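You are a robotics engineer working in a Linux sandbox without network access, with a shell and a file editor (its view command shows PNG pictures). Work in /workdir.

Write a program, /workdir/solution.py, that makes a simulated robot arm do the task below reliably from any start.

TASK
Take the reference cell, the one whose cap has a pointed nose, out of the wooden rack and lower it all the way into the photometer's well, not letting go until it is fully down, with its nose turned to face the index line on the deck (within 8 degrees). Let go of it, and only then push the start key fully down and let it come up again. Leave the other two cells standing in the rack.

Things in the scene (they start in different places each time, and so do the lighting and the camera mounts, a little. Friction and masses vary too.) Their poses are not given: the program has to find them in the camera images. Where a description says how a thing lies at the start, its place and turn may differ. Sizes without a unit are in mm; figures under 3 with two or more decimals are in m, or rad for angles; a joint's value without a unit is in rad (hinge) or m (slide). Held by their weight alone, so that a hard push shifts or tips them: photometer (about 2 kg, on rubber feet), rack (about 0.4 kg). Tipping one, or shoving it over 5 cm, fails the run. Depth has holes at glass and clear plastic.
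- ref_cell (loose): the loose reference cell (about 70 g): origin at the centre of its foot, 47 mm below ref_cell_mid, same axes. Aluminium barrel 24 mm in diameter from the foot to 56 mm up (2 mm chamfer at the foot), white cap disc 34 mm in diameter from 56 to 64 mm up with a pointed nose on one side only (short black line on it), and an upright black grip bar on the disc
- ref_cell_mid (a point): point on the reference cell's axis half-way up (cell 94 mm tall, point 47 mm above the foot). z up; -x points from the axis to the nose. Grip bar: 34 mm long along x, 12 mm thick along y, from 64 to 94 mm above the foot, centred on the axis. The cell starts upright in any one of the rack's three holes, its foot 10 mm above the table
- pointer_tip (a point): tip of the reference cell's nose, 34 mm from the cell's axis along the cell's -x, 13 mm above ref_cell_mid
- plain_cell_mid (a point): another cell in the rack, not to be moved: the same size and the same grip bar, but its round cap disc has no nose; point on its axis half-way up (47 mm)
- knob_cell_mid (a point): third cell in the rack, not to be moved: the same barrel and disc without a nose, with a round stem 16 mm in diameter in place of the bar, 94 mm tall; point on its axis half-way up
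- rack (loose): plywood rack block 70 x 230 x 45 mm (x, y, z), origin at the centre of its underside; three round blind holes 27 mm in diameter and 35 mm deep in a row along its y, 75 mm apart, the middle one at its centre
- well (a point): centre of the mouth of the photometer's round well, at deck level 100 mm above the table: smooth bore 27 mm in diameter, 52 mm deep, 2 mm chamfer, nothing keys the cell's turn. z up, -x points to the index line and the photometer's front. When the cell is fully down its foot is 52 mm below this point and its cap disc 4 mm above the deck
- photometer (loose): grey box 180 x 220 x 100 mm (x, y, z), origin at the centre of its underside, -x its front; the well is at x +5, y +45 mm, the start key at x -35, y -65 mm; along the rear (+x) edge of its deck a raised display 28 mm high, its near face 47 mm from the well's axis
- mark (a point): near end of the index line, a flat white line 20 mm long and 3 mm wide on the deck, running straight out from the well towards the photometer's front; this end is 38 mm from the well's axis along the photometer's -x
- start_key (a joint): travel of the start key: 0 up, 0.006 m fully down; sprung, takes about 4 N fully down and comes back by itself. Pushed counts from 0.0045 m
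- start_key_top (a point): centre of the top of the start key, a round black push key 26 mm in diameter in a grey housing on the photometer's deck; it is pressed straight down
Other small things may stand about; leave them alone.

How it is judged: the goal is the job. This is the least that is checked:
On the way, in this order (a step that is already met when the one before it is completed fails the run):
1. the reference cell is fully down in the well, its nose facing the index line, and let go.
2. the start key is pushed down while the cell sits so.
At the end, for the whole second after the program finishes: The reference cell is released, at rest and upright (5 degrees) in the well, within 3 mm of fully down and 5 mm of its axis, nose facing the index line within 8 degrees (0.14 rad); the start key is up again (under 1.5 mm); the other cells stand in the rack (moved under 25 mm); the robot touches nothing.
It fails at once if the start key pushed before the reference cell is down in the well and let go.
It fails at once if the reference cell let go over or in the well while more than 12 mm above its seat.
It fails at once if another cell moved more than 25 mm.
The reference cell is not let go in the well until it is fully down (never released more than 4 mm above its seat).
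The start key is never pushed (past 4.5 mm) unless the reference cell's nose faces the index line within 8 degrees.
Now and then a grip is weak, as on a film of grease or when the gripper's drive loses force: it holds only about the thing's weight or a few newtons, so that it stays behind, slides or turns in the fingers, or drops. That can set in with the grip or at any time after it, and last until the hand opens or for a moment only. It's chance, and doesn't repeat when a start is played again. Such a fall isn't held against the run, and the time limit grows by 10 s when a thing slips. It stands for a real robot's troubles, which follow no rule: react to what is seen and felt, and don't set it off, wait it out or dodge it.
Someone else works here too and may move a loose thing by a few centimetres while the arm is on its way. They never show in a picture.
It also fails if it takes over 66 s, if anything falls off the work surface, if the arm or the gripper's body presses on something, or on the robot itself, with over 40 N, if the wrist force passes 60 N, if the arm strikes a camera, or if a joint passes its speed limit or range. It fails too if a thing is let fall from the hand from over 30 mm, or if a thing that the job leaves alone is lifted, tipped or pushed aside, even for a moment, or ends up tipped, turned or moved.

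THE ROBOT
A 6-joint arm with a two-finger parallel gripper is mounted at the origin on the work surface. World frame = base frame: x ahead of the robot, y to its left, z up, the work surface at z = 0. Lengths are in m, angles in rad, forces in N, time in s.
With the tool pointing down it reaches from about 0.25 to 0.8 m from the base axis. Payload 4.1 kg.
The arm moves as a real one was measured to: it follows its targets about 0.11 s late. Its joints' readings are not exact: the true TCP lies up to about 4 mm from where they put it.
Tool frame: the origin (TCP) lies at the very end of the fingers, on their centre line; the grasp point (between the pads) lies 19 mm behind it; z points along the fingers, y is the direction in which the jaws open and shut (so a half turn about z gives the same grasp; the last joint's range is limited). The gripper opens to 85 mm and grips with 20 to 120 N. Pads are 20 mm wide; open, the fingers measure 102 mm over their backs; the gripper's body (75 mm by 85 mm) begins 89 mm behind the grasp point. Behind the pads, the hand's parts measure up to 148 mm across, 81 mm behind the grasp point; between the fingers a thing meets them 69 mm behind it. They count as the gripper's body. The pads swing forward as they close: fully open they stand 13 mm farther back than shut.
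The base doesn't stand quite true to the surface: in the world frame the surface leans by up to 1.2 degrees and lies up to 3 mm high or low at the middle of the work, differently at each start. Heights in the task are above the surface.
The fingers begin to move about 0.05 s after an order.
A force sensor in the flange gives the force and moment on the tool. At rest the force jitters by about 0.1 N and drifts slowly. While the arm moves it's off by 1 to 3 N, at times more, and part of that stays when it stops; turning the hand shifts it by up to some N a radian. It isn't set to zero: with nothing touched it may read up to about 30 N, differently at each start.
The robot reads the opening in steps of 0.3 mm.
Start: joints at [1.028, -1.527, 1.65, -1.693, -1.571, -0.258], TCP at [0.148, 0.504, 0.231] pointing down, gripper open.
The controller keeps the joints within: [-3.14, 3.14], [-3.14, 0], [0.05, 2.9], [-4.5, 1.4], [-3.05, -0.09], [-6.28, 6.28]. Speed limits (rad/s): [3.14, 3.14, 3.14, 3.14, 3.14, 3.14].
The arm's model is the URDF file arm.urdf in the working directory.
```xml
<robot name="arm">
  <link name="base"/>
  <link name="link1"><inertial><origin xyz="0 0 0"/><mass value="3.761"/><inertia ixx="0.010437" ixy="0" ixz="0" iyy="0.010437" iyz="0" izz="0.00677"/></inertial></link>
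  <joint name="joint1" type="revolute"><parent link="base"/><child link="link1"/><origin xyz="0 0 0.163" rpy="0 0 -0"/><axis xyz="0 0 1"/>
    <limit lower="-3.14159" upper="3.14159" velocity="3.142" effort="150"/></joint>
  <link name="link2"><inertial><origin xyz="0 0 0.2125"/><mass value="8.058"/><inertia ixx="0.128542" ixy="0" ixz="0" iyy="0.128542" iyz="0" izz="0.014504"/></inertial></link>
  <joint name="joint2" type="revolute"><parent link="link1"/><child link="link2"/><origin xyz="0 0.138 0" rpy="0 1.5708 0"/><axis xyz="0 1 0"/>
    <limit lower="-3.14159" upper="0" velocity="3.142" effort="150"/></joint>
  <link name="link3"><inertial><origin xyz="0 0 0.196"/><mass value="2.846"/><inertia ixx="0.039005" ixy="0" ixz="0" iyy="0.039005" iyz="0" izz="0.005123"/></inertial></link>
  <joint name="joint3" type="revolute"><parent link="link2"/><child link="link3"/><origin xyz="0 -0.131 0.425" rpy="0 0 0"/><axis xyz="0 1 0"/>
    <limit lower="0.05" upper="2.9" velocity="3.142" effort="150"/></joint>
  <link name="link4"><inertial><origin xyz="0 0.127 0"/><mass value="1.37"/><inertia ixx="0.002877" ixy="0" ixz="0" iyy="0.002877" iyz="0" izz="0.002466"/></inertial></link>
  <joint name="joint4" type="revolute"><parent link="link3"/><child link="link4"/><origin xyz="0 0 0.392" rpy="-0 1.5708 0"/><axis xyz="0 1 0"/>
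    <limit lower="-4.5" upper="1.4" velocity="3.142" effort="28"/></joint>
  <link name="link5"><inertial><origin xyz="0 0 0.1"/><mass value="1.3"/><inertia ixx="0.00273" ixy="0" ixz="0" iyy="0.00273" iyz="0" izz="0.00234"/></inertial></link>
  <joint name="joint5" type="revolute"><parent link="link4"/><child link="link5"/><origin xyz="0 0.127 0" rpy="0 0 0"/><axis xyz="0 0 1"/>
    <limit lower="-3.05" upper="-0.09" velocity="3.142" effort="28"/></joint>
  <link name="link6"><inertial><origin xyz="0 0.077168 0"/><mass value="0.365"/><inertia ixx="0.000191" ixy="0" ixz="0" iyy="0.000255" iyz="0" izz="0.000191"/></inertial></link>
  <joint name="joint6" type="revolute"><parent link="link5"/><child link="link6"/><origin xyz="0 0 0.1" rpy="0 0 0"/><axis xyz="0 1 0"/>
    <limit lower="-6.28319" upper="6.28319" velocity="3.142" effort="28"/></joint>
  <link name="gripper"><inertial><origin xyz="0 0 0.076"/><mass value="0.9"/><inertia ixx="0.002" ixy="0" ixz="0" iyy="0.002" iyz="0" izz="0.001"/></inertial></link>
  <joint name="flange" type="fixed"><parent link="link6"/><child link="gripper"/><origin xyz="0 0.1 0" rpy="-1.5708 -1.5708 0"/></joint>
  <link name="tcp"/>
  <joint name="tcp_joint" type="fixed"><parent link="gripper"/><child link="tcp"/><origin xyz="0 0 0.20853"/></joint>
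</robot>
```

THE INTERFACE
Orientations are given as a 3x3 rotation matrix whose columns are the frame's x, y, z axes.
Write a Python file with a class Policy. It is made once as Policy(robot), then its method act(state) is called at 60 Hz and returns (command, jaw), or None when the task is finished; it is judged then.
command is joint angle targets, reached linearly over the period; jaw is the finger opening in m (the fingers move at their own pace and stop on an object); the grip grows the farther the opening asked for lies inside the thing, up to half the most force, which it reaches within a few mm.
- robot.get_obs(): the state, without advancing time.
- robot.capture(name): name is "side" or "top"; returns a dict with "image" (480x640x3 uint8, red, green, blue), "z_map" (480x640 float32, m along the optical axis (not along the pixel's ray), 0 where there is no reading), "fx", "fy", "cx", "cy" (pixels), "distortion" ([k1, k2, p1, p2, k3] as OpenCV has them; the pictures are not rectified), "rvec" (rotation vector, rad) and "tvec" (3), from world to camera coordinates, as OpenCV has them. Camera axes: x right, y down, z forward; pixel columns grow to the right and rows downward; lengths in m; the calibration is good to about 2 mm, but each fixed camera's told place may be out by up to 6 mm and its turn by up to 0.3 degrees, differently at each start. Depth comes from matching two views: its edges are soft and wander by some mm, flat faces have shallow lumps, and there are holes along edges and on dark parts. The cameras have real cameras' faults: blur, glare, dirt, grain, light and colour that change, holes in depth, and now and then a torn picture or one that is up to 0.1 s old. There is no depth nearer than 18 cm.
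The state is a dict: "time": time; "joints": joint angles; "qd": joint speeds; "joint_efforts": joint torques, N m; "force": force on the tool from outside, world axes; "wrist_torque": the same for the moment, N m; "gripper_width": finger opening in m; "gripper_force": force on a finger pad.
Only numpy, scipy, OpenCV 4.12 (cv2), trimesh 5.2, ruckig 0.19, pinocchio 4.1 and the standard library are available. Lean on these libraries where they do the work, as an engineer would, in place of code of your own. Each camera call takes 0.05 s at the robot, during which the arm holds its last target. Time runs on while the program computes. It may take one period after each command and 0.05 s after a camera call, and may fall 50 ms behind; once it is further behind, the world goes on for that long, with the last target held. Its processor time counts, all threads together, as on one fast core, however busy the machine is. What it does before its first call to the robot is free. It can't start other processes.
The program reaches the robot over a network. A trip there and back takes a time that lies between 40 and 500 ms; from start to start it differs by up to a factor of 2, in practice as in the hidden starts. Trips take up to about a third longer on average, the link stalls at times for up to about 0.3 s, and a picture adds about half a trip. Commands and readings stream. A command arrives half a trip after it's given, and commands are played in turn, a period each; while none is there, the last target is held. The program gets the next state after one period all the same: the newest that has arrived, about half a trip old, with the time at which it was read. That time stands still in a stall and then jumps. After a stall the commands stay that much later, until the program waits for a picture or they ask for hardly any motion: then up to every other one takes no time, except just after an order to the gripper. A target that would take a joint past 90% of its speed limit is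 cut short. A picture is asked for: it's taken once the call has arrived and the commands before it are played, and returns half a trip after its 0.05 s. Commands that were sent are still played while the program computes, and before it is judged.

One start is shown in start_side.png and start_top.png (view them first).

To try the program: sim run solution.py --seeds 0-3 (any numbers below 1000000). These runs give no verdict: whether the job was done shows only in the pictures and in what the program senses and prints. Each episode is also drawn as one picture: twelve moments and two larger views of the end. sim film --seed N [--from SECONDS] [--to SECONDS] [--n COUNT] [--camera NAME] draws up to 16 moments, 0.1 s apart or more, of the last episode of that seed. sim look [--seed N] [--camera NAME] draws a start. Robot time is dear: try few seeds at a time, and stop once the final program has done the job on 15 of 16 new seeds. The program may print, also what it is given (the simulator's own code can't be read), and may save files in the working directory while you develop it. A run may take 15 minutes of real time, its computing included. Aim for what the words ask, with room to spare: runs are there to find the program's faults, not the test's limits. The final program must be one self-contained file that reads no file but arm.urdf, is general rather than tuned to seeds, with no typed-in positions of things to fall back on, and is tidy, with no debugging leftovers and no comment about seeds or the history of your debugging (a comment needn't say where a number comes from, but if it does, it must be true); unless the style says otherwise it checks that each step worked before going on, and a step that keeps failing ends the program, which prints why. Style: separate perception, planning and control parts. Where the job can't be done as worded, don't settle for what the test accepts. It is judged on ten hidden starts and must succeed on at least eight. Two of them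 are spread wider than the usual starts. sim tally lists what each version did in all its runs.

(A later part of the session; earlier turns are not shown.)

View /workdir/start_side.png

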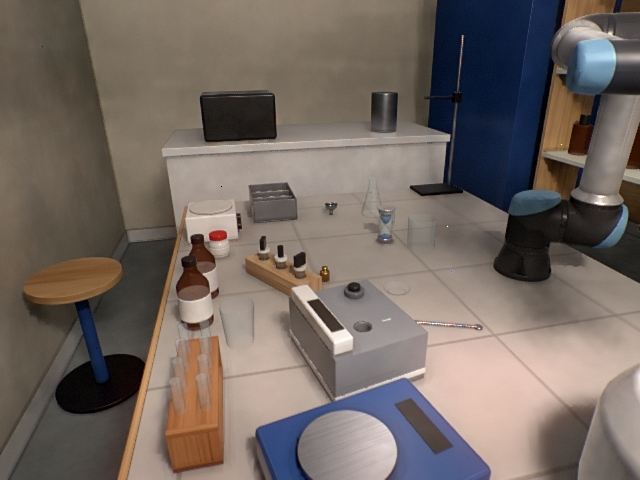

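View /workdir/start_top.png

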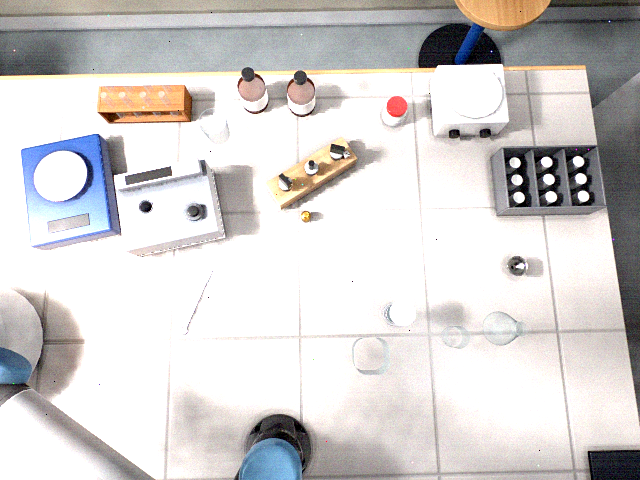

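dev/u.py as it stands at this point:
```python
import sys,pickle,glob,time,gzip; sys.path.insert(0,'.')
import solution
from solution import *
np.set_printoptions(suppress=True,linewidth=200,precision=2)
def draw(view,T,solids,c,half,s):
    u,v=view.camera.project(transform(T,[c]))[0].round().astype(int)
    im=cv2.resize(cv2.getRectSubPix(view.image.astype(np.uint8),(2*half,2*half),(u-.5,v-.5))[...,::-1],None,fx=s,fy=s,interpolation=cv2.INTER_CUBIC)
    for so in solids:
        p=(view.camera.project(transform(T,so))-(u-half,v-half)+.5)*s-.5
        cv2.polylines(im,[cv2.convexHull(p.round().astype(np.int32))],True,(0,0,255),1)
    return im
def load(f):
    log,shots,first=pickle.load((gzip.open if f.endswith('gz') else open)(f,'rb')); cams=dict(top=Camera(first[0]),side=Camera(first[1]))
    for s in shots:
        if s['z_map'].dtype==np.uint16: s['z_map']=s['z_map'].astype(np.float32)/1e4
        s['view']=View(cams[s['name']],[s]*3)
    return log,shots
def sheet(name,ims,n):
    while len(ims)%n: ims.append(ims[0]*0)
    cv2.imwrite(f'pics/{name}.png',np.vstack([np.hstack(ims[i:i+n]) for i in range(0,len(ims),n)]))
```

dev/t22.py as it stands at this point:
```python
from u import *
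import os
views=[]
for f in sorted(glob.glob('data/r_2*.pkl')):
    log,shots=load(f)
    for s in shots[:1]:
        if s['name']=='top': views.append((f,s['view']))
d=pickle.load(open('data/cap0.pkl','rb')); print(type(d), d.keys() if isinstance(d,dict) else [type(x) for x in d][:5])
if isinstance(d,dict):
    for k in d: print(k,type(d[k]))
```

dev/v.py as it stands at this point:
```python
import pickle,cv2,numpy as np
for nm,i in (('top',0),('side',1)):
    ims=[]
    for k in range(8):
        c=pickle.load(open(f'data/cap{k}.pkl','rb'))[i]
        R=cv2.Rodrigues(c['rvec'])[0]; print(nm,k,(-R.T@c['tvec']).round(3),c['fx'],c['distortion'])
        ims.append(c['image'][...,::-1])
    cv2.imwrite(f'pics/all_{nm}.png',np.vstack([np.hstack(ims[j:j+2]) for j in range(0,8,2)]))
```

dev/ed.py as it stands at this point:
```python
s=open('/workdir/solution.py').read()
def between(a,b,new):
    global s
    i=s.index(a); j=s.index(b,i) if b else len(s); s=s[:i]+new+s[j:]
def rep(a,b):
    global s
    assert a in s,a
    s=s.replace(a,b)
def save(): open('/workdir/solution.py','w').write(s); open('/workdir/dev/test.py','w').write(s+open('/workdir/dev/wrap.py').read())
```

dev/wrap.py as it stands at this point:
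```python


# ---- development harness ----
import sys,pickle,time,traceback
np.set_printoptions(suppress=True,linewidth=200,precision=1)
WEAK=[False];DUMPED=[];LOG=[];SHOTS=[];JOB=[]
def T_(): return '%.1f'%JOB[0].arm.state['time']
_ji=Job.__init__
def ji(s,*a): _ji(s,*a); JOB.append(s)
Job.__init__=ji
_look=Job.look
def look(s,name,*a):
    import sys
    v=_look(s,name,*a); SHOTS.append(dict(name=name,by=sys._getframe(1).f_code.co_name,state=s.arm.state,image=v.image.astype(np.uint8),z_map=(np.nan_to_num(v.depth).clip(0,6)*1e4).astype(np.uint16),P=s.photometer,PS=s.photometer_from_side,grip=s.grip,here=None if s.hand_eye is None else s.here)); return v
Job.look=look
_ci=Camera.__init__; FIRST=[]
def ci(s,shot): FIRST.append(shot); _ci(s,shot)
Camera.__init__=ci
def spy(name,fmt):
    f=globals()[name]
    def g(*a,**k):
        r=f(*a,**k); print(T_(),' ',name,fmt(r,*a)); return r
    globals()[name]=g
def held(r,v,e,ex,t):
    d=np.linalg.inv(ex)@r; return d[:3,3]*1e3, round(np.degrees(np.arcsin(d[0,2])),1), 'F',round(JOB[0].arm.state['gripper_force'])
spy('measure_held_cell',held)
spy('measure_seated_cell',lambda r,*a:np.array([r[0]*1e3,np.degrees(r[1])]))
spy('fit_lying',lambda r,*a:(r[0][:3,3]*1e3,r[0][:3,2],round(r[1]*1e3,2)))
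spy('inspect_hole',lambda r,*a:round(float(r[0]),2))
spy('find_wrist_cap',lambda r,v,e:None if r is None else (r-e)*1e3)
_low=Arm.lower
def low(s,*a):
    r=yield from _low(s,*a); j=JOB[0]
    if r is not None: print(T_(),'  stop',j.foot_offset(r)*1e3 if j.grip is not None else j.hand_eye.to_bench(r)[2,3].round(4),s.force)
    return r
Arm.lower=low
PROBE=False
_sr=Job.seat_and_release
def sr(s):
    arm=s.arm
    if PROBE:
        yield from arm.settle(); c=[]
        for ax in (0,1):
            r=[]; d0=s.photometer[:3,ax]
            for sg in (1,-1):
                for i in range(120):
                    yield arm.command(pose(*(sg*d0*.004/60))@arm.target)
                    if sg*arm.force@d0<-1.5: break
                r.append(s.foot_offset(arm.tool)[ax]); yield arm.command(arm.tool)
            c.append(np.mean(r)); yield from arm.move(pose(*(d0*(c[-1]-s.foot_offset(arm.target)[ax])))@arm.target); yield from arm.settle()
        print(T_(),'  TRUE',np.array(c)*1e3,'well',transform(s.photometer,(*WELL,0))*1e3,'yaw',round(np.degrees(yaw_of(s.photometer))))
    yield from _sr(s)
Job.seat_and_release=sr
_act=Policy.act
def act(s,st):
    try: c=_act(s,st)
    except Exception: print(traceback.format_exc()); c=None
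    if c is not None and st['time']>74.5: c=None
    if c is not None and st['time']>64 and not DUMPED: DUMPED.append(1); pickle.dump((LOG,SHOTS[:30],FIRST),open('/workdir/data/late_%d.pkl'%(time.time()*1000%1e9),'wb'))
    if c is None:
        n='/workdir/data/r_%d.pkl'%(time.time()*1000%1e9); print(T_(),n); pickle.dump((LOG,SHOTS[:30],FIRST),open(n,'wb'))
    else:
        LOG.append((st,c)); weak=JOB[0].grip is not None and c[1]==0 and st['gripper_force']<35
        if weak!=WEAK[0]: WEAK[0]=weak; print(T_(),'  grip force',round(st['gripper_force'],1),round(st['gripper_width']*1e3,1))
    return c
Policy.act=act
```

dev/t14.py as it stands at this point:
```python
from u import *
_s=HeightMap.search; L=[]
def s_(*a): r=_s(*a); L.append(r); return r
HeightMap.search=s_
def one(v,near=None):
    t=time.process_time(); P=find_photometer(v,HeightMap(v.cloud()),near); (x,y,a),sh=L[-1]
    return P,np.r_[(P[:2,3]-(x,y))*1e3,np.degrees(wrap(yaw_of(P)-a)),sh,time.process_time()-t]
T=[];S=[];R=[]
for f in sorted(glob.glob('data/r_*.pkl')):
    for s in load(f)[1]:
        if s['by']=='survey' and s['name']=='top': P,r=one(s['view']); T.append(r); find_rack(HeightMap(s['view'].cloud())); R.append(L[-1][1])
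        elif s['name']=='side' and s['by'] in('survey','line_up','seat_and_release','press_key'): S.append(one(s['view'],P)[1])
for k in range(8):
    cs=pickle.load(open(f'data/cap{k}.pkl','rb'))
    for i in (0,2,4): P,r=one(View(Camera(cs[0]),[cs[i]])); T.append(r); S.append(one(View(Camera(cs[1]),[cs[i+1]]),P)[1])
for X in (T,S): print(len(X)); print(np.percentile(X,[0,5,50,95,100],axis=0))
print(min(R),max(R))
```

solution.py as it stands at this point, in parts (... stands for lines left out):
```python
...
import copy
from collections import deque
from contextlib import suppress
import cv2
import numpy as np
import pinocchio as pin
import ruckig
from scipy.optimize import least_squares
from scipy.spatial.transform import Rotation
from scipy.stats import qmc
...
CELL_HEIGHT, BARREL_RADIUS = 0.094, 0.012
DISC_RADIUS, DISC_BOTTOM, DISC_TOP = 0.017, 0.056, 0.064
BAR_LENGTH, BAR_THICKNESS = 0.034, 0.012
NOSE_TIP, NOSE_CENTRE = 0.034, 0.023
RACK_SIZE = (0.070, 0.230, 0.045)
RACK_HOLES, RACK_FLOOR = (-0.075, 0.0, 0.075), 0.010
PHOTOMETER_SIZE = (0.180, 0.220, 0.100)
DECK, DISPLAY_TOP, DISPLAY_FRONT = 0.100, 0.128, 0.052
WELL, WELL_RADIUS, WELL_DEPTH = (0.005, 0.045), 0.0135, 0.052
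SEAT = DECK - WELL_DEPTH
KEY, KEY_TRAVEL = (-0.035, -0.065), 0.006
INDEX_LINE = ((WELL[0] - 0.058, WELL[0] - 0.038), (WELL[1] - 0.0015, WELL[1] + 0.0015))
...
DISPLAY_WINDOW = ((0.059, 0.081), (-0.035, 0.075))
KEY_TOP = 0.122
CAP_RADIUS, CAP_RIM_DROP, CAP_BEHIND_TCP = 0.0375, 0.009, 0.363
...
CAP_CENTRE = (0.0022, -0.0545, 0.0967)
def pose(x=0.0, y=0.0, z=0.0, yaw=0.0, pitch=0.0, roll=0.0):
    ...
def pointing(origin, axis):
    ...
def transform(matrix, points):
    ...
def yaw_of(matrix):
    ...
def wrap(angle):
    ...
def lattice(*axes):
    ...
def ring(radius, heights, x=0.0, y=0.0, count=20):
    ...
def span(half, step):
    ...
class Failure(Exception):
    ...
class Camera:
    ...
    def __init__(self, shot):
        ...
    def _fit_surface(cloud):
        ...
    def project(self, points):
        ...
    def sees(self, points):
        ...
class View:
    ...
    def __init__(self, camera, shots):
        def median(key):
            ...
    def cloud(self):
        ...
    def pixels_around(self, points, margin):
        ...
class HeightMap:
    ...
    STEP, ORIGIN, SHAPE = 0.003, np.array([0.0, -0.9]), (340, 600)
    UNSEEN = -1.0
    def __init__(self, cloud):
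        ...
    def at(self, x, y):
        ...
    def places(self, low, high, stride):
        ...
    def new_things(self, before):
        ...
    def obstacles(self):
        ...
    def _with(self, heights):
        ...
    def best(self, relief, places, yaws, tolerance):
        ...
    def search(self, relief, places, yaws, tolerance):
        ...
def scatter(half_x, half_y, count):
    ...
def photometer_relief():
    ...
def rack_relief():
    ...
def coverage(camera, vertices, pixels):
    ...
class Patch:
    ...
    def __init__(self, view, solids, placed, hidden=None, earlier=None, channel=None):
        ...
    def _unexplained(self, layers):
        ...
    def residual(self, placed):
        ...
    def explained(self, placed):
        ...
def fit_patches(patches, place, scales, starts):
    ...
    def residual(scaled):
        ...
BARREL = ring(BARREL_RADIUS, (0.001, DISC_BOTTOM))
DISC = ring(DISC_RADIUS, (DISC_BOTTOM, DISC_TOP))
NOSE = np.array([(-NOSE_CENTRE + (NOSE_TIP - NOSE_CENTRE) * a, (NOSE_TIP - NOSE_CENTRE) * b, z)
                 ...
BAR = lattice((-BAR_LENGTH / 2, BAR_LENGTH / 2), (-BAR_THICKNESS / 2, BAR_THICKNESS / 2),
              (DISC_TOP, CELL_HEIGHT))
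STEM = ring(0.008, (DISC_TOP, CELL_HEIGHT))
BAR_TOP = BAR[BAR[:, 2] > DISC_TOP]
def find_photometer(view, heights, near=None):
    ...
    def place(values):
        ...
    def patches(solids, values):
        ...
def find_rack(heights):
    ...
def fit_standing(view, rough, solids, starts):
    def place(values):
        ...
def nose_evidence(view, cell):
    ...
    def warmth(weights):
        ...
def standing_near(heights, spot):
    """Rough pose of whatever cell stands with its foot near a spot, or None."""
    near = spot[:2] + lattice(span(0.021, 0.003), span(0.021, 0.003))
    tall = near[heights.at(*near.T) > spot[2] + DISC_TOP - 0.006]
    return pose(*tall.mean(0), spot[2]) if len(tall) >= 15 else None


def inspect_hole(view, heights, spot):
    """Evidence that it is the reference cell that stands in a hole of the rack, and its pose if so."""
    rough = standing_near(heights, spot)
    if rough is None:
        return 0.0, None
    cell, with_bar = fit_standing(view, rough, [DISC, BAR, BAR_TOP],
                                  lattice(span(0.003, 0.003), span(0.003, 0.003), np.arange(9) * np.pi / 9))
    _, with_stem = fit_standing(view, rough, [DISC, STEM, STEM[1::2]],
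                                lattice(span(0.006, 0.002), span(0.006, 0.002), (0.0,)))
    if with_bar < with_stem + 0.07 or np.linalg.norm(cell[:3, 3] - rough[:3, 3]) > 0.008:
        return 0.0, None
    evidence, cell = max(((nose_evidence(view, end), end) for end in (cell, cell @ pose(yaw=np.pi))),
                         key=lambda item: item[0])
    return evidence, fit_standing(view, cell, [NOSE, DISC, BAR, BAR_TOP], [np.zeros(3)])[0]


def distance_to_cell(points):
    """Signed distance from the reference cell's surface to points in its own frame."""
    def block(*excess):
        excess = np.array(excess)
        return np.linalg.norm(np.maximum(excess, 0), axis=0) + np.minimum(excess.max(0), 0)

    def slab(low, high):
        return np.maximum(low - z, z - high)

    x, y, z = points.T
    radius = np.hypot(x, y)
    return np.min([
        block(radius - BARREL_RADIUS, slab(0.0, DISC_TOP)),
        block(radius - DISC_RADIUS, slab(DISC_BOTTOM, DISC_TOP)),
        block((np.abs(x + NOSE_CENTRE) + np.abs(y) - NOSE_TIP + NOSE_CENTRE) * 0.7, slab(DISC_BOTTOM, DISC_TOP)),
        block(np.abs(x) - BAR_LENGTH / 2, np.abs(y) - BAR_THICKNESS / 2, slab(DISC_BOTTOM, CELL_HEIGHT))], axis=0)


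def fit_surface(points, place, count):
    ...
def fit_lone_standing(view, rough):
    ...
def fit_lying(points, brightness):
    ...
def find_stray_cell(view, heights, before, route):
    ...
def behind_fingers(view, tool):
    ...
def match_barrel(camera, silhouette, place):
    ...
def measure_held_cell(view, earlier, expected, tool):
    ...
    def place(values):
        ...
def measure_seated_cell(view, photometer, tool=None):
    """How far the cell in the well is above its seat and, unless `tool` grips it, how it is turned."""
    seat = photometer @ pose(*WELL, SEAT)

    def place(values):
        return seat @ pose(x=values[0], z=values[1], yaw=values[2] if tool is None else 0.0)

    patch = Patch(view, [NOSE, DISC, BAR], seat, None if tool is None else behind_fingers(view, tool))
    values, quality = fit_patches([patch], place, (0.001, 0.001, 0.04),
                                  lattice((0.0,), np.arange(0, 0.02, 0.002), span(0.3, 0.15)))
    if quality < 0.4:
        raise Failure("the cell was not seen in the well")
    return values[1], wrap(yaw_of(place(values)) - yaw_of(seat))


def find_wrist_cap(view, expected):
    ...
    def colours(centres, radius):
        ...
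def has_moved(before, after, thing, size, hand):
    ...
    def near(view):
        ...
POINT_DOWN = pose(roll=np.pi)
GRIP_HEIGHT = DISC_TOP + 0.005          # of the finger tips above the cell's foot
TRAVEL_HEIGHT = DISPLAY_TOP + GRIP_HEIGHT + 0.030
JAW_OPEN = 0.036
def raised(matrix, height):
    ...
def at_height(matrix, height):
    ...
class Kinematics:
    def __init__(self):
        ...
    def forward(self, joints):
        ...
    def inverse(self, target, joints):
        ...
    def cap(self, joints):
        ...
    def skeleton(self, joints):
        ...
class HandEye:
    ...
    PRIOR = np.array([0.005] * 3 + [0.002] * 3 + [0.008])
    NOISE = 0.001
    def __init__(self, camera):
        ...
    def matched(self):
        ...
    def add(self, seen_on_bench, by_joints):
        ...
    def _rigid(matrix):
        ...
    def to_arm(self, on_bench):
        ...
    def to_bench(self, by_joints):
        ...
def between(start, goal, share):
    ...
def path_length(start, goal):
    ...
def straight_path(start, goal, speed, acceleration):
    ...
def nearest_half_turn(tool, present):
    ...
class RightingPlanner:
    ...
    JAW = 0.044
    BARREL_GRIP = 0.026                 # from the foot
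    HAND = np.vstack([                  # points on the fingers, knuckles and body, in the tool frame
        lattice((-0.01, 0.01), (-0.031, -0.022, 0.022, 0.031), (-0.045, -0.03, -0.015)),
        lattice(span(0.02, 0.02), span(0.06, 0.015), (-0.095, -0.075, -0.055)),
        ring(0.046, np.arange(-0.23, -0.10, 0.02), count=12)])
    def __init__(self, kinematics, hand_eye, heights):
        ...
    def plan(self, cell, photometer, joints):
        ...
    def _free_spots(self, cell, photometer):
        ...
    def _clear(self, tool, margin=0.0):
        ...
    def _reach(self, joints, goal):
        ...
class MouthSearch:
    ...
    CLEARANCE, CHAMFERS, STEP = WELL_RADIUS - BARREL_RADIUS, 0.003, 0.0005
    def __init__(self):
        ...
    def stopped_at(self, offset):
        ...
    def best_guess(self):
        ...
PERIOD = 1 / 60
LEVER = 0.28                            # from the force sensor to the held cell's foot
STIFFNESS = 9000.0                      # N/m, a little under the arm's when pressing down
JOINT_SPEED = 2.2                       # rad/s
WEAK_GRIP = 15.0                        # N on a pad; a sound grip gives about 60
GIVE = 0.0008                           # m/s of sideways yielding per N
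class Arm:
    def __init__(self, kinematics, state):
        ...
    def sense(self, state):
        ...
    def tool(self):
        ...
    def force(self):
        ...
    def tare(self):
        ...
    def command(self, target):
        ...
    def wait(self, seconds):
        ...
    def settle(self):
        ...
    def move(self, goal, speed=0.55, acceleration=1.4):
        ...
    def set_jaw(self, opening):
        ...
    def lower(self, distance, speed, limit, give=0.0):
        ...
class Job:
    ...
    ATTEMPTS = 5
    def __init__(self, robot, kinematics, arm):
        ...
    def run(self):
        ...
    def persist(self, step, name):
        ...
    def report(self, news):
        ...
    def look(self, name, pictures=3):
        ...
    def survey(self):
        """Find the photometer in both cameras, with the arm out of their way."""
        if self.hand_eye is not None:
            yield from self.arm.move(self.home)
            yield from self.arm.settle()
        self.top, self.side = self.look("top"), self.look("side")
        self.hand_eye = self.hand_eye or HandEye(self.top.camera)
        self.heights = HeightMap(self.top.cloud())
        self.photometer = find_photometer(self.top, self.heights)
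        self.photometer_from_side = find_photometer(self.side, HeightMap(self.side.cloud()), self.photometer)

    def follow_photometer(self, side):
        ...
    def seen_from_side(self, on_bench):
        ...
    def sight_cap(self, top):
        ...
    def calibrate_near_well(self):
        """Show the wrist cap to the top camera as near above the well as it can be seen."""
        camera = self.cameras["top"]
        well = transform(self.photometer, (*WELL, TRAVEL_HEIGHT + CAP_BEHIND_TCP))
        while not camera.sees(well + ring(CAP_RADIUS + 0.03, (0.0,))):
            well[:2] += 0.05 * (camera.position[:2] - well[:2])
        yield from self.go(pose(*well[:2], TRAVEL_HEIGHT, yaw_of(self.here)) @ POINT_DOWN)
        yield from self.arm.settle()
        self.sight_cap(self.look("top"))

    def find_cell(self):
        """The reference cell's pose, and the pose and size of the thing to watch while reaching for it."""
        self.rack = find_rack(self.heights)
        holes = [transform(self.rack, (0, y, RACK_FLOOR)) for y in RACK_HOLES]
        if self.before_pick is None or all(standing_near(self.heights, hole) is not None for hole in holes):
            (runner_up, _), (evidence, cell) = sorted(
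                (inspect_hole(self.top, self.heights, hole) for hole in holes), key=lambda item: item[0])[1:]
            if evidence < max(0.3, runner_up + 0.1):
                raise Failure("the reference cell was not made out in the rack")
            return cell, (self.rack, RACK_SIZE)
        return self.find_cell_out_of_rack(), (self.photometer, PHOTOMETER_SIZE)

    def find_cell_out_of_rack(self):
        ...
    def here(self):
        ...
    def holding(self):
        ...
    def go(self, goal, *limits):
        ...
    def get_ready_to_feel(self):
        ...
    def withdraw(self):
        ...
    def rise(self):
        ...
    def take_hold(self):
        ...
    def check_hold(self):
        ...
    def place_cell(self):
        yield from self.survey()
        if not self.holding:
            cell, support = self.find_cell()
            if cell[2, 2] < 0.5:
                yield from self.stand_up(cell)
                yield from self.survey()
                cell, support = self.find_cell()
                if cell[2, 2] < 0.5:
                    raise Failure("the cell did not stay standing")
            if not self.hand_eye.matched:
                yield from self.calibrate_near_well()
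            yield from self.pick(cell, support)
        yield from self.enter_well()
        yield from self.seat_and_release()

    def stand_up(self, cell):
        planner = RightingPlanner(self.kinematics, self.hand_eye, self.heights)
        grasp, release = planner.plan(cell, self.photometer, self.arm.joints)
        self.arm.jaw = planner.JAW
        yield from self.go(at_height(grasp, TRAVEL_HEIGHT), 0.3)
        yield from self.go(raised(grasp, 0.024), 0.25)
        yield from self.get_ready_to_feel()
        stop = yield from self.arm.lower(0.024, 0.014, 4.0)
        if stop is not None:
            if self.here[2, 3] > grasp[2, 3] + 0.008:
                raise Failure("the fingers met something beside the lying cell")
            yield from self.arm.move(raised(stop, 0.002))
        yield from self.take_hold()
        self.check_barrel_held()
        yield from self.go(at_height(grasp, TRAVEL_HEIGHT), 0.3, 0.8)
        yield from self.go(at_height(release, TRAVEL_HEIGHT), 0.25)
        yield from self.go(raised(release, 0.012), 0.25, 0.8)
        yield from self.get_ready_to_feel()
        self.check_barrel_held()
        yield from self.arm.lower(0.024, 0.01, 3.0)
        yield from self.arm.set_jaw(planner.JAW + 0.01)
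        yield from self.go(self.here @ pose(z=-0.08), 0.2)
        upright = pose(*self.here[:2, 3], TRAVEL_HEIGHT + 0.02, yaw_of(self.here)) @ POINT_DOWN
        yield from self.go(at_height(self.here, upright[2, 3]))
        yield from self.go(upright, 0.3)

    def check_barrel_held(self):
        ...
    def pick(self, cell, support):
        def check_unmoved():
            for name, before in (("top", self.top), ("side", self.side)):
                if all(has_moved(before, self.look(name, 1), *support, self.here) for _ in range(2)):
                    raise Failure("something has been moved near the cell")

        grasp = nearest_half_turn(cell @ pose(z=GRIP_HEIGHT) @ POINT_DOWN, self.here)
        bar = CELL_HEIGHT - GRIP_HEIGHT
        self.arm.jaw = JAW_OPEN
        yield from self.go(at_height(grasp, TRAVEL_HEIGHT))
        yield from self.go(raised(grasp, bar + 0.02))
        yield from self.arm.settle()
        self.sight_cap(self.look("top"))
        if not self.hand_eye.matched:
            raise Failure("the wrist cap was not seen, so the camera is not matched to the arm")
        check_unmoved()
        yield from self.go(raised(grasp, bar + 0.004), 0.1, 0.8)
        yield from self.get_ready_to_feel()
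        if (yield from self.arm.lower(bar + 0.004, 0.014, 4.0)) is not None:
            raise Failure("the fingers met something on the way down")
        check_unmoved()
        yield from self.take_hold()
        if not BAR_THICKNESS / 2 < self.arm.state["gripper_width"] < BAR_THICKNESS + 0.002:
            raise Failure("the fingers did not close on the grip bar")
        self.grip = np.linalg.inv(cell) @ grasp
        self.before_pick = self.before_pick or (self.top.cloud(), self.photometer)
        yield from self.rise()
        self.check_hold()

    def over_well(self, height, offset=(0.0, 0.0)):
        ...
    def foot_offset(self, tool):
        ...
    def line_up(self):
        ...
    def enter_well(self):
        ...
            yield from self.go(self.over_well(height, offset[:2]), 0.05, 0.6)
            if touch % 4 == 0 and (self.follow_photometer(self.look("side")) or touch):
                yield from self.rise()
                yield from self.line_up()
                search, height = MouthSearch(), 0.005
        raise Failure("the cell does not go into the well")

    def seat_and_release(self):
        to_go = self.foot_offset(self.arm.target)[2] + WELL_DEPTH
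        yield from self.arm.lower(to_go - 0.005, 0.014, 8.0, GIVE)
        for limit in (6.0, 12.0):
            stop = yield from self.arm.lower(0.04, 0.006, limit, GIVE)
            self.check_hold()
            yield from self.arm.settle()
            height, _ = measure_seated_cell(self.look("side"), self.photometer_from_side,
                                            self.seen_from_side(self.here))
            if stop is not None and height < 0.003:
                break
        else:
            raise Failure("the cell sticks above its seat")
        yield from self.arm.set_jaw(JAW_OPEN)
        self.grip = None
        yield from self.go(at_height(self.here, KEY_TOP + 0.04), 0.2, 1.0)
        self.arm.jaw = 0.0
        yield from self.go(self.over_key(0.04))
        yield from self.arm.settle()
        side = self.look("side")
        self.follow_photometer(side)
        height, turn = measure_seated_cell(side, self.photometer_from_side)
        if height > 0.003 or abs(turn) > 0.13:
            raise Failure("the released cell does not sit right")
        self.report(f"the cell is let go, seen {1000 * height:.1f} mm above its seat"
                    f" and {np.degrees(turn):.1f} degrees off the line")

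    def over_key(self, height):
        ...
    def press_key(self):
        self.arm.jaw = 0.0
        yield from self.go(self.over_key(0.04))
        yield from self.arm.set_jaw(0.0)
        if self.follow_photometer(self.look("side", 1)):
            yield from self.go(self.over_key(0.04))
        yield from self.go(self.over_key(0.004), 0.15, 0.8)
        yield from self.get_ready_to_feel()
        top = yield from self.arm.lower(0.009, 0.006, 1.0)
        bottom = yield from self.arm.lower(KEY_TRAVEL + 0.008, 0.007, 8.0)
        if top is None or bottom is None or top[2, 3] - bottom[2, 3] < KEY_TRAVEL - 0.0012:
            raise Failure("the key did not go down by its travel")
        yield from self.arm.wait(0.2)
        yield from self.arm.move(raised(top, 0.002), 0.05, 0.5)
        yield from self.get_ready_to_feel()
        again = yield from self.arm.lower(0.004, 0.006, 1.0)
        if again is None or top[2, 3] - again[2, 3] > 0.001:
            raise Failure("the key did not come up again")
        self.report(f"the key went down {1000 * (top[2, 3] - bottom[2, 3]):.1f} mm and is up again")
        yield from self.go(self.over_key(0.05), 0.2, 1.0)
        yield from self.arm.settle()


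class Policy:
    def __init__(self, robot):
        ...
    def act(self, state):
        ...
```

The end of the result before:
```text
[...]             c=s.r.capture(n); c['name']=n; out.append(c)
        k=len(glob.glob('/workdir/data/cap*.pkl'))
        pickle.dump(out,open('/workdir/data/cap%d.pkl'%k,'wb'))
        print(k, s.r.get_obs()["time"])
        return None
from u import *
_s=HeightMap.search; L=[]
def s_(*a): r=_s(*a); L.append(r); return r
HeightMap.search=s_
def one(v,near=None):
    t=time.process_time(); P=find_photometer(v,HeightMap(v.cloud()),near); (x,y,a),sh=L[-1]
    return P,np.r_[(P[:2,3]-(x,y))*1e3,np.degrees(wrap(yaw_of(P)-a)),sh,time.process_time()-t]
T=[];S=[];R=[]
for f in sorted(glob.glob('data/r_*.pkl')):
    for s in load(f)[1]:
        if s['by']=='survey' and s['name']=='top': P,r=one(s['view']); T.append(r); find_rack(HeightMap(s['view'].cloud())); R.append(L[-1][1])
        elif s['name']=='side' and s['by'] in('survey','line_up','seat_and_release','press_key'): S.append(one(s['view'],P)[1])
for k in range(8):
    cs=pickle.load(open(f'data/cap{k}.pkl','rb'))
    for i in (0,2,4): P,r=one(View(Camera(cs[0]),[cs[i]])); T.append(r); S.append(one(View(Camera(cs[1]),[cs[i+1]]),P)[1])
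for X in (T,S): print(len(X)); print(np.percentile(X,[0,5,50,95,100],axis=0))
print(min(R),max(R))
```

```bash
cd /workdir && cat > dev/t22.py <<'E'
from u import *
views=[]
seen=set()
for f in sorted(glob.glob('data/r_2*.pkl')):
    log,shots=load(f)
    views.append((f[7:16],shots[0]['view']))
for k in range(8):
    cs=pickle.load(open(f'data/cap{k}.pkl','rb'))
    views.append((f'cap{k}',View(Camera(cs[0]),[cs[0],cs[2],cs[4]])))
ims=[]
for n,v in views:
    H=HeightMap(v.cloud()); R=find_rack(H); key=tuple(np.round(R[:2,3]*100))
    row=[]
    for y in RACK_HOLES:
        sp=transform(R,(0,y,.01)); rough=standing_near(H,sp)
        if rough is None: row.append('none'); continue
        cell,wb=fit_standing(v,rough,[DISC,BAR,BAR_TOP],lattice(span(.003,.003),span(.003,.003),np.arange(9)*np.pi/9))
        st,ws=fit_standing(v,rough,[DISC,STEM,STEM[1::2]],lattice(span(.006,.002),span(.006,.002),(0.,)))
        ev,c=max(((nose_evidence(v,e),e) for e in (cell,cell@pose(yaw=np.pi))),key=lambda i:i[0])
        c2,wn=fit_standing(v,c,[NOSE,DISC,BAR,BAR_TOP],[np.zeros(3)])
        row.append('b%.2f(%4.1f) s%.2f(%4.1f) n%.2f e%5.2f'%(wb,np.linalg.norm((cell-rough)[:2,3])*1e3,ws,np.linalg.norm((st-rough)[:2,3])*1e3,wn,ev))
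    print('%-9s'%n,' | '.join(row))
E
python dev/t22.py
cat > dev/t23.py <<'E'
from u import *
_fp=solution.fit_patches
Q=[None]
def fp(*a):
    r=_fp(*a); Q[0]=r; return r
solution.fit_patches=fp
for f in sorted(glob.glob('data/r_2*.pkl')):
    log,shots=load(f); v0=shots[1]['view']
    ss=[s for s in shots if s['by']=='seat_and_release' and s['grip'] is not None]
    if not ss: continue
    s=ss[0]; tool=s['PS']@np.linalg.inv(s['P'])@s['here']; out=[]
    for t in (tool,None):
        try: measure_seated_cell(v0,s['PS'],t)
        except Failure: pass
        out.append((round(Q[0][1],2),round(Q[0][0][1]*1e3,1)))
    print(f,np.array(out).ravel())
E
python dev/t23.py
```

```text
217687977 b0.42( 2.4) s0.60( 2.3) n0.42 e-0.00 | b0.61( 4.3) s0.24( 3.8) n0.64 e 0.80 | b0.69( 3.0) s0.36( 5.7) n0.68 e 0.20
217939216 b0.74( 1.0) s0.41( 6.7) n0.75 e 0.75 | b0.80( 2.0) s0.46( 2.2) n0.80 e 0.01 | b0.45(10.4) s0.68( 0.6) n0.42 e 0.77
217950613 b0.69( 4.0) s0.38( 6.3) n0.69 e 0.15 | b0.69( 1.0) s0.40( 4.2) n0.69 e 0.62 | b0.28( 3.3) s0.55( 2.5) n0.28 e-0.07
217952118 b0.65( 1.5) s0.42( 8.3) n0.64 e 0.63 | b0.45(10.9) s0.64( 1.9) n0.40 e 0.64 | b0.74( 2.4) s0.48( 2.1) n0.71 e 0.00
217960460 b0.39( 4.5) s0.69( 2.2) n0.39 e-0.11 | b0.73( 3.4) s0.30( 4.5) n0.75 e 0.76 | b0.76( 4.4) s0.35( 3.4) n0.75 e 0.16
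218370879 b0.33( 2.4) s0.65( 0.4) n0.30 e 0.06 | b0.69( 1.1) s0.27( 6.2) n0.68 e 0.09 | b0.79( 0.7) s0.46( 5.7) n0.77 e 0.67
218384523 b0.62( 2.9) s0.36( 1.7) n0.67 e 0.69 | b0.35(10.0) s0.60( 1.5) n0.34 e 0.57 | b0.82( 2.3) s0.33( 6.1) n0.80 e-0.03
218395597 b0.64( 0.8) s0.40( 1.6) n0.67 e 0.70 | b0.35( 3.0) s0.63( 1.1) n0.32 e 0.08 | b0.70( 1.9) s0.44( 8.9) n0.68 e-0.05
218966632 b0.44( 2.8) s0.65( 1.0) n0.39 e 0.09 | b0.64( 0.0) s0.25( 7.5) n0.62 e 0.06 | b0.71( 0.5) s0.42( 2.7) n0.69 e 0.62
218984205 b0.33( 2.6) s0.62( 2.5) n0.33 e 0.01 | b0.83( 1.0) s0.42( 1.9) n0.82 e-0.30 | b0.71( 0.8) s0.53( 3.7) n0.70 e 0.69
218986787 b0.64( 2.1) s0.41( 0.3) n0.68 e 0.71 | b0.31( 4.3) s0.67( 3.3) n0.34 e-0.50 | b0.70( 2.6) s0.43( 8.1) n0.69 e-0.07
219001884 b0.63( 0.9) s0.36( 2.2) n0.66 e 0.65 | b0.35( 9.6) s0.59( 2.0) n0.33 e 0.56 | b0.83( 2.9) s0.34( 5.4) n0.80 e-0.02
219295242 b0.41( 1.9) s0.61( 1.2) n0.41 e-0.04 | b0.62( 4.0) s0.26( 2.8) n0.65 e 0.81 | b0.70( 2.3) s0.38( 3.9) n0.70 e 0.12
219299413 b0.63( 2.6) s0.33( 9.1) n0.61 e 0.62 | b0.36( 2.8) s0.47( 0.9) n0.43 e-0.17 | b0.75( 3.5) s0.35( 5.5) n0.73 e 0.17
219868628 b0.61( 0.7) s0.38( 6.7) n0.66 e 0.77 | b0.42( 3.2) s0.63( 1.3) n0.38 e 0.09 | b0.67( 0.8) s0.37( 3.5) n0.62 e-0.06
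219869397 b0.70( 2.0) s0.33( 5.6) n0.71 e 0.71 | b0.75( 4.2) s0.43( 4.5) n0.75 e 0.14 | b0.46( 9.6) s0.54( 1.3) n0.44 e 0.61
219869455 b0.55( 3.1) s0.41( 9.8) n0.56 e 0.69 | b0.36( 2.2) s0.49( 2.4) n0.32 e-0.00 | b0.65( 0.7) s0.36( 4.3) n0.62 e 0.01
219889756 b0.44( 0.4) s0.62( 0.8) n0.36 e-0.15 | b0.69( 2.6) s0.36(11.5) n0.65 e 0.72 | b0.72( 2.3) s0.43( 5.5) n0.70 e-0.06
220129634 b0.56( 2.1) s0.42( 9.7) n0.56 e 0.69 | b0.37( 1.1) s0.49( 1.3) n0.32 e-0.01 | b0.65( 1.3) s0.38( 4.1) n0.62 e-0.01
220134380 b0.56( 0.5) s0.36( 6.5) n0.64 e 0.76 | b0.44( 3.5) s0.63( 1.9) n0.40 e 0.09 | b0.65( 1.2) s0.33( 3.7) n0.65 e-0.09
221057829 b0.77( 0.5) s0.37( 6.1) n0.73 e-0.04 | b0.27( 4.4) s0.52( 2.4) n0.23 e-0.03 | b0.46( 0.9) s0.39( 7.0) n0.53 e 0.70
221120875 b0.68( 2.9) s0.22( 9.6) n0.68 e-0.01 | b0.40( 1.8) s0.61( 1.2) n0.38 e 0.09 | b0.57( 2.7) s0.33(13.1) n0.64 e 0.74
221135772 b0.74( 0.3) s0.36( 4.7) n0.74 e 0.05 | b0.39( 2.9) s0.69( 1.5) n0.35 e-0.16 | b0.71( 3.3) s0.44( 7.6) n0.74 e 0.72
cap0      b0.43( 8.4) s0.66( 1.2) n0.34 e 0.51 | b0.70( 2.4) s0.50( 5.1) n0.70 e 0.02 | b0.68( 3.8) s0.35(10.1) n0.65 e 0.86
cap1      b0.41( 3.2) s0.59( 2.4) n0.41 e-0.03 | b0.62( 1.7) s0.26( 4.7) n0.63 e 0.77 | b0.70( 2.3) s0.37( 5.0) n0.70 e 0.20
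cap2      b0.32( 2.1) s0.52( 1.0) n0.31 e-0.07 | b0.63( 1.0) s0.24( 5.5) n0.57 e 0.58 | b0.76( 2.1) s0.43(11.5) n0.73 e-0.01
cap3      b0.63( 0.5) s0.34( 6.7) n0.61 e 0.64 | b0.37( 2.9) s0.47( 0.1) n0.43 e-0.06 | b0.74( 1.5) s0.34( 7.3) n0.72 e 0.17
cap4      b0.68( 3.5) s0.38( 4.9) n0.68 e 0.16 | b0.68( 1.3) s0.39( 4.7) n0.68 e 0.60 | b0.28( 3.2) s0.55( 2.6) n0.28 e-0.07
cap5      b0.64( 2.9) s0.39( 9.5) n0.64 e 0.68 | b0.44(10.6) s0.64( 2.3) n0.40 e 0.66 | b0.74( 1.7) s0.48( 2.9) n0.70 e 0.01
cap6      b0.39( 4.6) s0.68( 2.5) n0.41 e-0.10 | b0.72( 2.8) s0.29( 4.6) n0.73 e 0.76 | b0.75( 3.6) s0.34( 3.7) n0.75 e 0.14
cap7      b0.74( 2.1) s0.40( 6.4) n0.75 e 0.75 | b0.80( 2.2) s0.46( 2.6) n0.80 e 0.01 | b0.34( 3.5) s0.68( 0.3) n0.40 e-0.04
data/r_217687977.pkl [ 0.24  4.    0.24 10.5 ]
data/r_217939216.pkl [ 0.66 -5.2   0.69 -5.7 ]
data/r_217950613.pkl [ 0.59 -6.1   0.6  -6.2 ]
data/r_217952118.pkl [ 0.58 -5.5   0.6  -5.7 ]
data/r_217960460.pkl [ 0.7  -5.    0.64 -5.2 ]
data/r_218966632.pkl [ 0.67 -5.    0.65 -5.3 ]
data/r_218984205.pkl [ 0.61 -5.3   0.64 -5.8 ]
data/r_218986787.pkl [0.44 2.8  0.46 2.5 ]
data/r_219868628.pkl [ 0.67 -5.2   0.64 -5.6 ]
data/r_219869397.pkl [ 0.5  -5.    0.56 -5.5 ]
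data/r_219869455.pkl [ 0.68 -4.8   0.69 -4.9 ]
data/r_219889756.pkl [ 0.27  8.4   0.56 29.2 ]
data/r_220129634.pkl [ 0.71 -4.9   0.69 -4.9 ]
data/r_220134380.pkl [ 0.72 -5.3   0.64 -5.6 ]
data/r_221120875.pkl [ 0.74 -5.5   0.42 35.9 ]
data/r_221135772.pkl [ 0.67 -4.9   0.67 -5.2 ]
```

```bash
cd /workdir && cat > dev/t24.py <<'E'
from u import *
K=Kinematics()
im=np.full((700,1200,3),255,np.uint8); rng=np.random.default_rng(1)
for f in sorted(glob.glob('data/r_2*.pkl')):
    log,shots,_=pickle.load(open(f,'rb'))
    pk=[s for s in shots if s['by']=='press_key']
    if not pk: continue
    t0=pk[0]['state']['time']; t1=pk[1]['state']['time'] if len(pk)>1 else 99
    L=[s for s,c in log if t0<s['time']<t1]
    if len(L)<100: continue
    z=np.array([K.forward(s['joints'])[2,3] for s in L]); F=np.array([s['force'][2] for s in L]); t=np.array([s['time'] for s in L])
    b=np.argmin(z); F=F-np.median(F[:3]); zz=(z-z[b])*1e3
    print(f,'dur %.1f'%(t[-1]-t[0]),[round(float(np.median(F[:b][np.abs(zz[:b]-h)<.4])),1) if (np.abs(zz[:b]-h)<.4).any() else None for h in (12,11,10,9,8,7,6,5,4,3,2,1,0)])
    col=tuple(int(x) for x in rng.integers(0,200,3))
    cv2.polylines(im,[np.c_[zz[:b]*80+50,600-F[:b]*50].astype(np.int32)],False,col,1)
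cv2.imwrite('pics/z.png',im)
E
python dev/t24.py
```

```text
data/r_217939216.pkl dur 5.9 [-0.5, 0.0, 0.5, 0.4, 0.7, 0.2, 1.6, 2.0, 2.4, 3.0, 3.6, 4.0, 8.9]
data/r_217950613.pkl dur 5.9 [0.0, -0.1, 0.4, 0.6, 0.6, 0.6, 1.6, 1.9, 2.6, 2.8, 3.1, 3.9, 10.2]
data/r_217952118.pkl dur 5.5 [-0.8, -0.7, -0.4, 0.3, 0.3, 0.3, 1.6, 2.0, 2.5, 2.8, 3.2, 3.7, 10.3]
data/r_217960460.pkl dur 5.6 [-0.4, -0.2, 0.1, 0.6, 0.8, 0.7, 1.8, 2.3, 2.8, 3.0, 3.6, 4.0, 9.7]
data/r_218966632.pkl dur 5.3 [0.0, -0.2, 0.1, 0.0, -0.0, 0.1, 1.1, 1.6, 2.3, 2.5, 2.7, 3.4, 14.0]
data/r_218986787.pkl dur 2.8 [-0.3, -0.4, -0.2, 0.5, 0.7, 0.6, 1.9, 2.2, 2.9, 3.3, 3.7, 4.2, 12.7]
data/r_219868628.pkl dur 4.9 [-0.1, -0.5, -0.2, -0.3, 0.3, 0.5, 1.7, 1.9, 2.4, 3.0, 3.4, 4.0, 10.0]
data/r_219869397.pkl dur 5.9 [-0.3, -0.3, 0.4, 0.4, 0.3, 0.2, 1.5, 1.8, 2.3, 2.8, 3.4, 4.1, 19.1]
data/r_219869455.pkl dur 4.9 [-0.6, -0.2, 0.2, 0.4, 0.4, 0.4, 1.6, 2.1, 2.7, 3.0, 3.4, 4.0, 12.8]
data/r_219889756.pkl dur 4.9 [-0.5, -0.2, -0.0, 0.1, 0.6, 0.6, 1.8, 2.1, 2.6, 3.0, 3.5, 3.7, 12.4]
data/r_220129634.pkl dur 7.3 [-0.3, -0.7, 0.0, 0.5, 0.5, 0.4, 1.7, 1.8, 2.4, 2.8, 3.6, 3.9, 14.1]
data/r_220134380.pkl dur 8.1 [0.3, -0.2, -0.2, -0.1, 0.0, 0.3, 1.7, 2.2, 2.7, 3.2, 3.8, 4.0, 10.3]
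data/r_221120875.pkl dur 5.2 [-0.4, -0.7, -0.7, -0.6, -0.6, -0.2, 1.5, 2.0, 2.3, 2.7, 3.3, 3.7, 12.1]
```

```bash
cd /workdir && python - <<'E'
exec(open('dev/ed.py').read())
between('def inspect_hole(','def distance_to_cell(','''def inspect_hole(view, heights, spot):
    """For the cell in a hole of the rack: how much better a bar fits than a stem, evidence of a nose, its pose."""
    rough = standing_near(heights, spot)
    if rough is None:
        return 0.0, 0.0, None
    cell, with_bar = fit_standing(view, rough, [DISC, BAR, BAR_TOP],
                                  lattice(span(0.003, 0.003), span(0.003, 0.003), np.arange(9) * np.pi / 9))
    _, with_stem = fit_standing(view, rough, [DISC, STEM, STEM[1::2]],
                                lattice(span(0.006, 0.002), span(0.006, 0.002), (0.0,)))
    if np.linalg.norm(cell[:3, 3] - rough[:3, 3]) > 0.008:
        return with_bar - with_stem, 0.0, None
    evidence, cell = max(((nose_evidence(view, end), end) for end in (cell, cell @ pose(yaw=np.pi))),
                         key=lambda item: item[0])
    return with_bar - with_stem, evidence, cell


def find_cell_in_rack(view, heights, holes):
    """Pose of the reference cell: of the two cells with a grip bar, the one with a nose."""
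    with_bars = sorted((inspect_hole(view, heights, hole) for hole in holes), key=lambda item: item[0])[1:]
    (_, runner_up, _), (_, evidence, cell) = sorted(with_bars, key=lambda item: item[1])
    if evidence < max(0.3, runner_up + 0.1):
        raise Failure("the reference cell was not made out in the rack")
    return fit_standing(view, cell, [NOSE, DISC, BAR, BAR_TOP], [np.zeros(3)])[0]


''')
between('            (runner_up, _), (evidence, cell) = sorted(','        return self.find_cell_out_of_rack()','''            return find_cell_in_rack(self.top, self.heights, holes), (self.rack, RACK_SIZE)
''')
rep('''    if quality < 0.4:
        raise Failure("the cell was not seen in the well")''','''    if quality < 0.25 or values[1] < -0.0035:       # the mouth of an empty well fits as a disc that is too low
        raise Failure("the cell was not seen in the well")''')
rep('''            yield from self.arm.settle()
            height, _ = measure_seated_cell(self.look("side"), self.photometer_from_side,
                                            self.seen_from_side(self.here))
            if stop is not None and height < 0.003:
                break
''','''            yield from self.arm.settle()
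            if stop is not None and self.height_above_seat(stop) < 0.003:
                break
''')
rep('''    def seat_and_release(self):
''','''    def height_above_seat(self, stop):
        """Of the held cell: as seen or, if it cannot be made out between the fingers, as felt."""
        try:
            return measure_seated_cell(self.look("side"), self.photometer_from_side, self.seen_from_side(self.here))[0]
        except Failure:
            return self.foot_offset(stop)[2] + WELL_DEPTH

    def seat_and_release(self):
''')
between('        yield from self.go(self.over_key(0.004), 0.15, 0.8)','        yield from self.get_ready_to_feel()\n        again','''        yield from self.go(self.over_key(0.011), 0.15, 0.8)
        yield from self.get_ready_to_feel()
        top = yield from self.arm.lower(0.018, 0.007, 1.0)
        if top is None:
            raise Failure("the key was not felt")
        bottom = yield from self.arm.lower(KEY_TRAVEL + 0.008, 0.007, 8.0)
        yield from self.arm.wait(0.2)
        yield from self.arm.move(raised(top, 0.002), 0.05, 0.5)
        if bottom is None or top[2, 3] - bottom[2, 3] < KEY_TRAVEL - 0.0012:
            raise Failure("the key did not go down by its travel")
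''')
w=open('dev/wrap.py').read().replace("spy('inspect_hole',lambda r,*a:round(float(r[0]),2))","spy('inspect_hole',lambda r,*a:np.round(r[:2],2).tolist())")
open('dev/wrap.py','w').write(w)
save()
E
awk 'length>120' solution.py
cat > dev/t25.py <<'E'
from u import *
_s=HeightMap.search; L=[]
def s_(*a): r=_s(*a); L.append(r); return r
HeightMap.search=s_
_fp=solution.fit_patches; Q=[]
def fp(*a): r=_fp(*a); Q.append(r[1]); return r
solution.fit_patches=fp
_mb=solution.match_barrel; M=[]
def mb(*a): r=_mb(*a); M.append(r[1]); return r
solution.match_barrel=mb
_me=cv2.morphologyEx
T=[];S=[];R=[];ims=[];HM=[];SL=[]
def count(*a):
    out=[]
    def me(*b): r=_me(*b); out.append(r.sum()); return r
    cv2.morphologyEx=me; has_moved(*a); cv2.morphologyEx=_me; return int(out[0])
for f in sorted(glob.glob('data/r_*.pkl')):
    shots=load(f)[1]; sv={}
    for i,s in enumerate(shots):
        v=s['view']
        try:
            if s['by']=='survey': sv[s['name']]=v
            if s['by']=='survey' and s['name']=='top':
                H=HeightMap(v.cloud()); P=find_photometer(v,H); T.append((L[-1][1],Q[-1])); rack=find_rack(H); R.append(L[-1][1])
                if i==0: c=find_cell_in_rack(v,H,[transform(rack,(0,y,.01)) for y in RACK_HOLES]); ims.append(draw(v,c,[NOSE,DISC,BAR],(0,0,.07),25,4))
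            elif s['name']=='side' and s['by'] in('survey','line_up','seat_and_release','press_key'):
                find_photometer(v,HeightMap(v.cloud()),P); S.append((L[-1][1],Q[-1]))
                if s['by']=='line_up' and s['grip'] is not None:
                    tool=s['PS']@np.linalg.inv(s['P'])@s['here']; measure_held_cell(v,sv['side'],tool@np.linalg.inv(s['grip']),tool)
            elif s['by'] in('check_unmoved','<genexpr>'): HM.append(count(sv[s['name']],v,rack,RACK_SIZE,s['here']))
        except Failure as e: print(f,s['by'],e)
for n,X in dict(T=T,S=S,R=R,M=M).items(): print(n,len(X)); print(np.percentile(X,[0,5,50,95,100],axis=0).T)
print(sorted(HM)[-25:],len(HM))
sheet('z',ims,6)
E
python dev/t25.py
```

```text
data/r_218370879.pkl line_up the cell was not seen between the fingers
data/r_218384523.pkl line_up the cell was not seen between the fingers
data/r_218966632.pkl line_up the cell was not seen between the fingers
data/r_218984205.pkl line_up the cell was not seen between the fingers
data/r_219001884.pkl line_up the cell was not seen between the fingers
T 61
[[0.79 0.8  0.85 0.86 0.88]
 [0.56 0.68 0.8  0.88 0.89]]
S 139
[[0.66 0.69 0.74 0.79 0.83]
 [0.7  0.79 0.85 0.9  0.92]]
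R 61
[0.69 0.77 0.8  0.83 0.84]
M 32
[0.02 0.06 0.93 0.95 0.96]
[0, 0, 0, 0, 0, 0, 0, 0, 0, 0, 0, 0, 0, 0, 0, 0, 0, 0, 0, 0, 0, 0, 0, 9, 9] 108
```

View /workdir/pics/z.png

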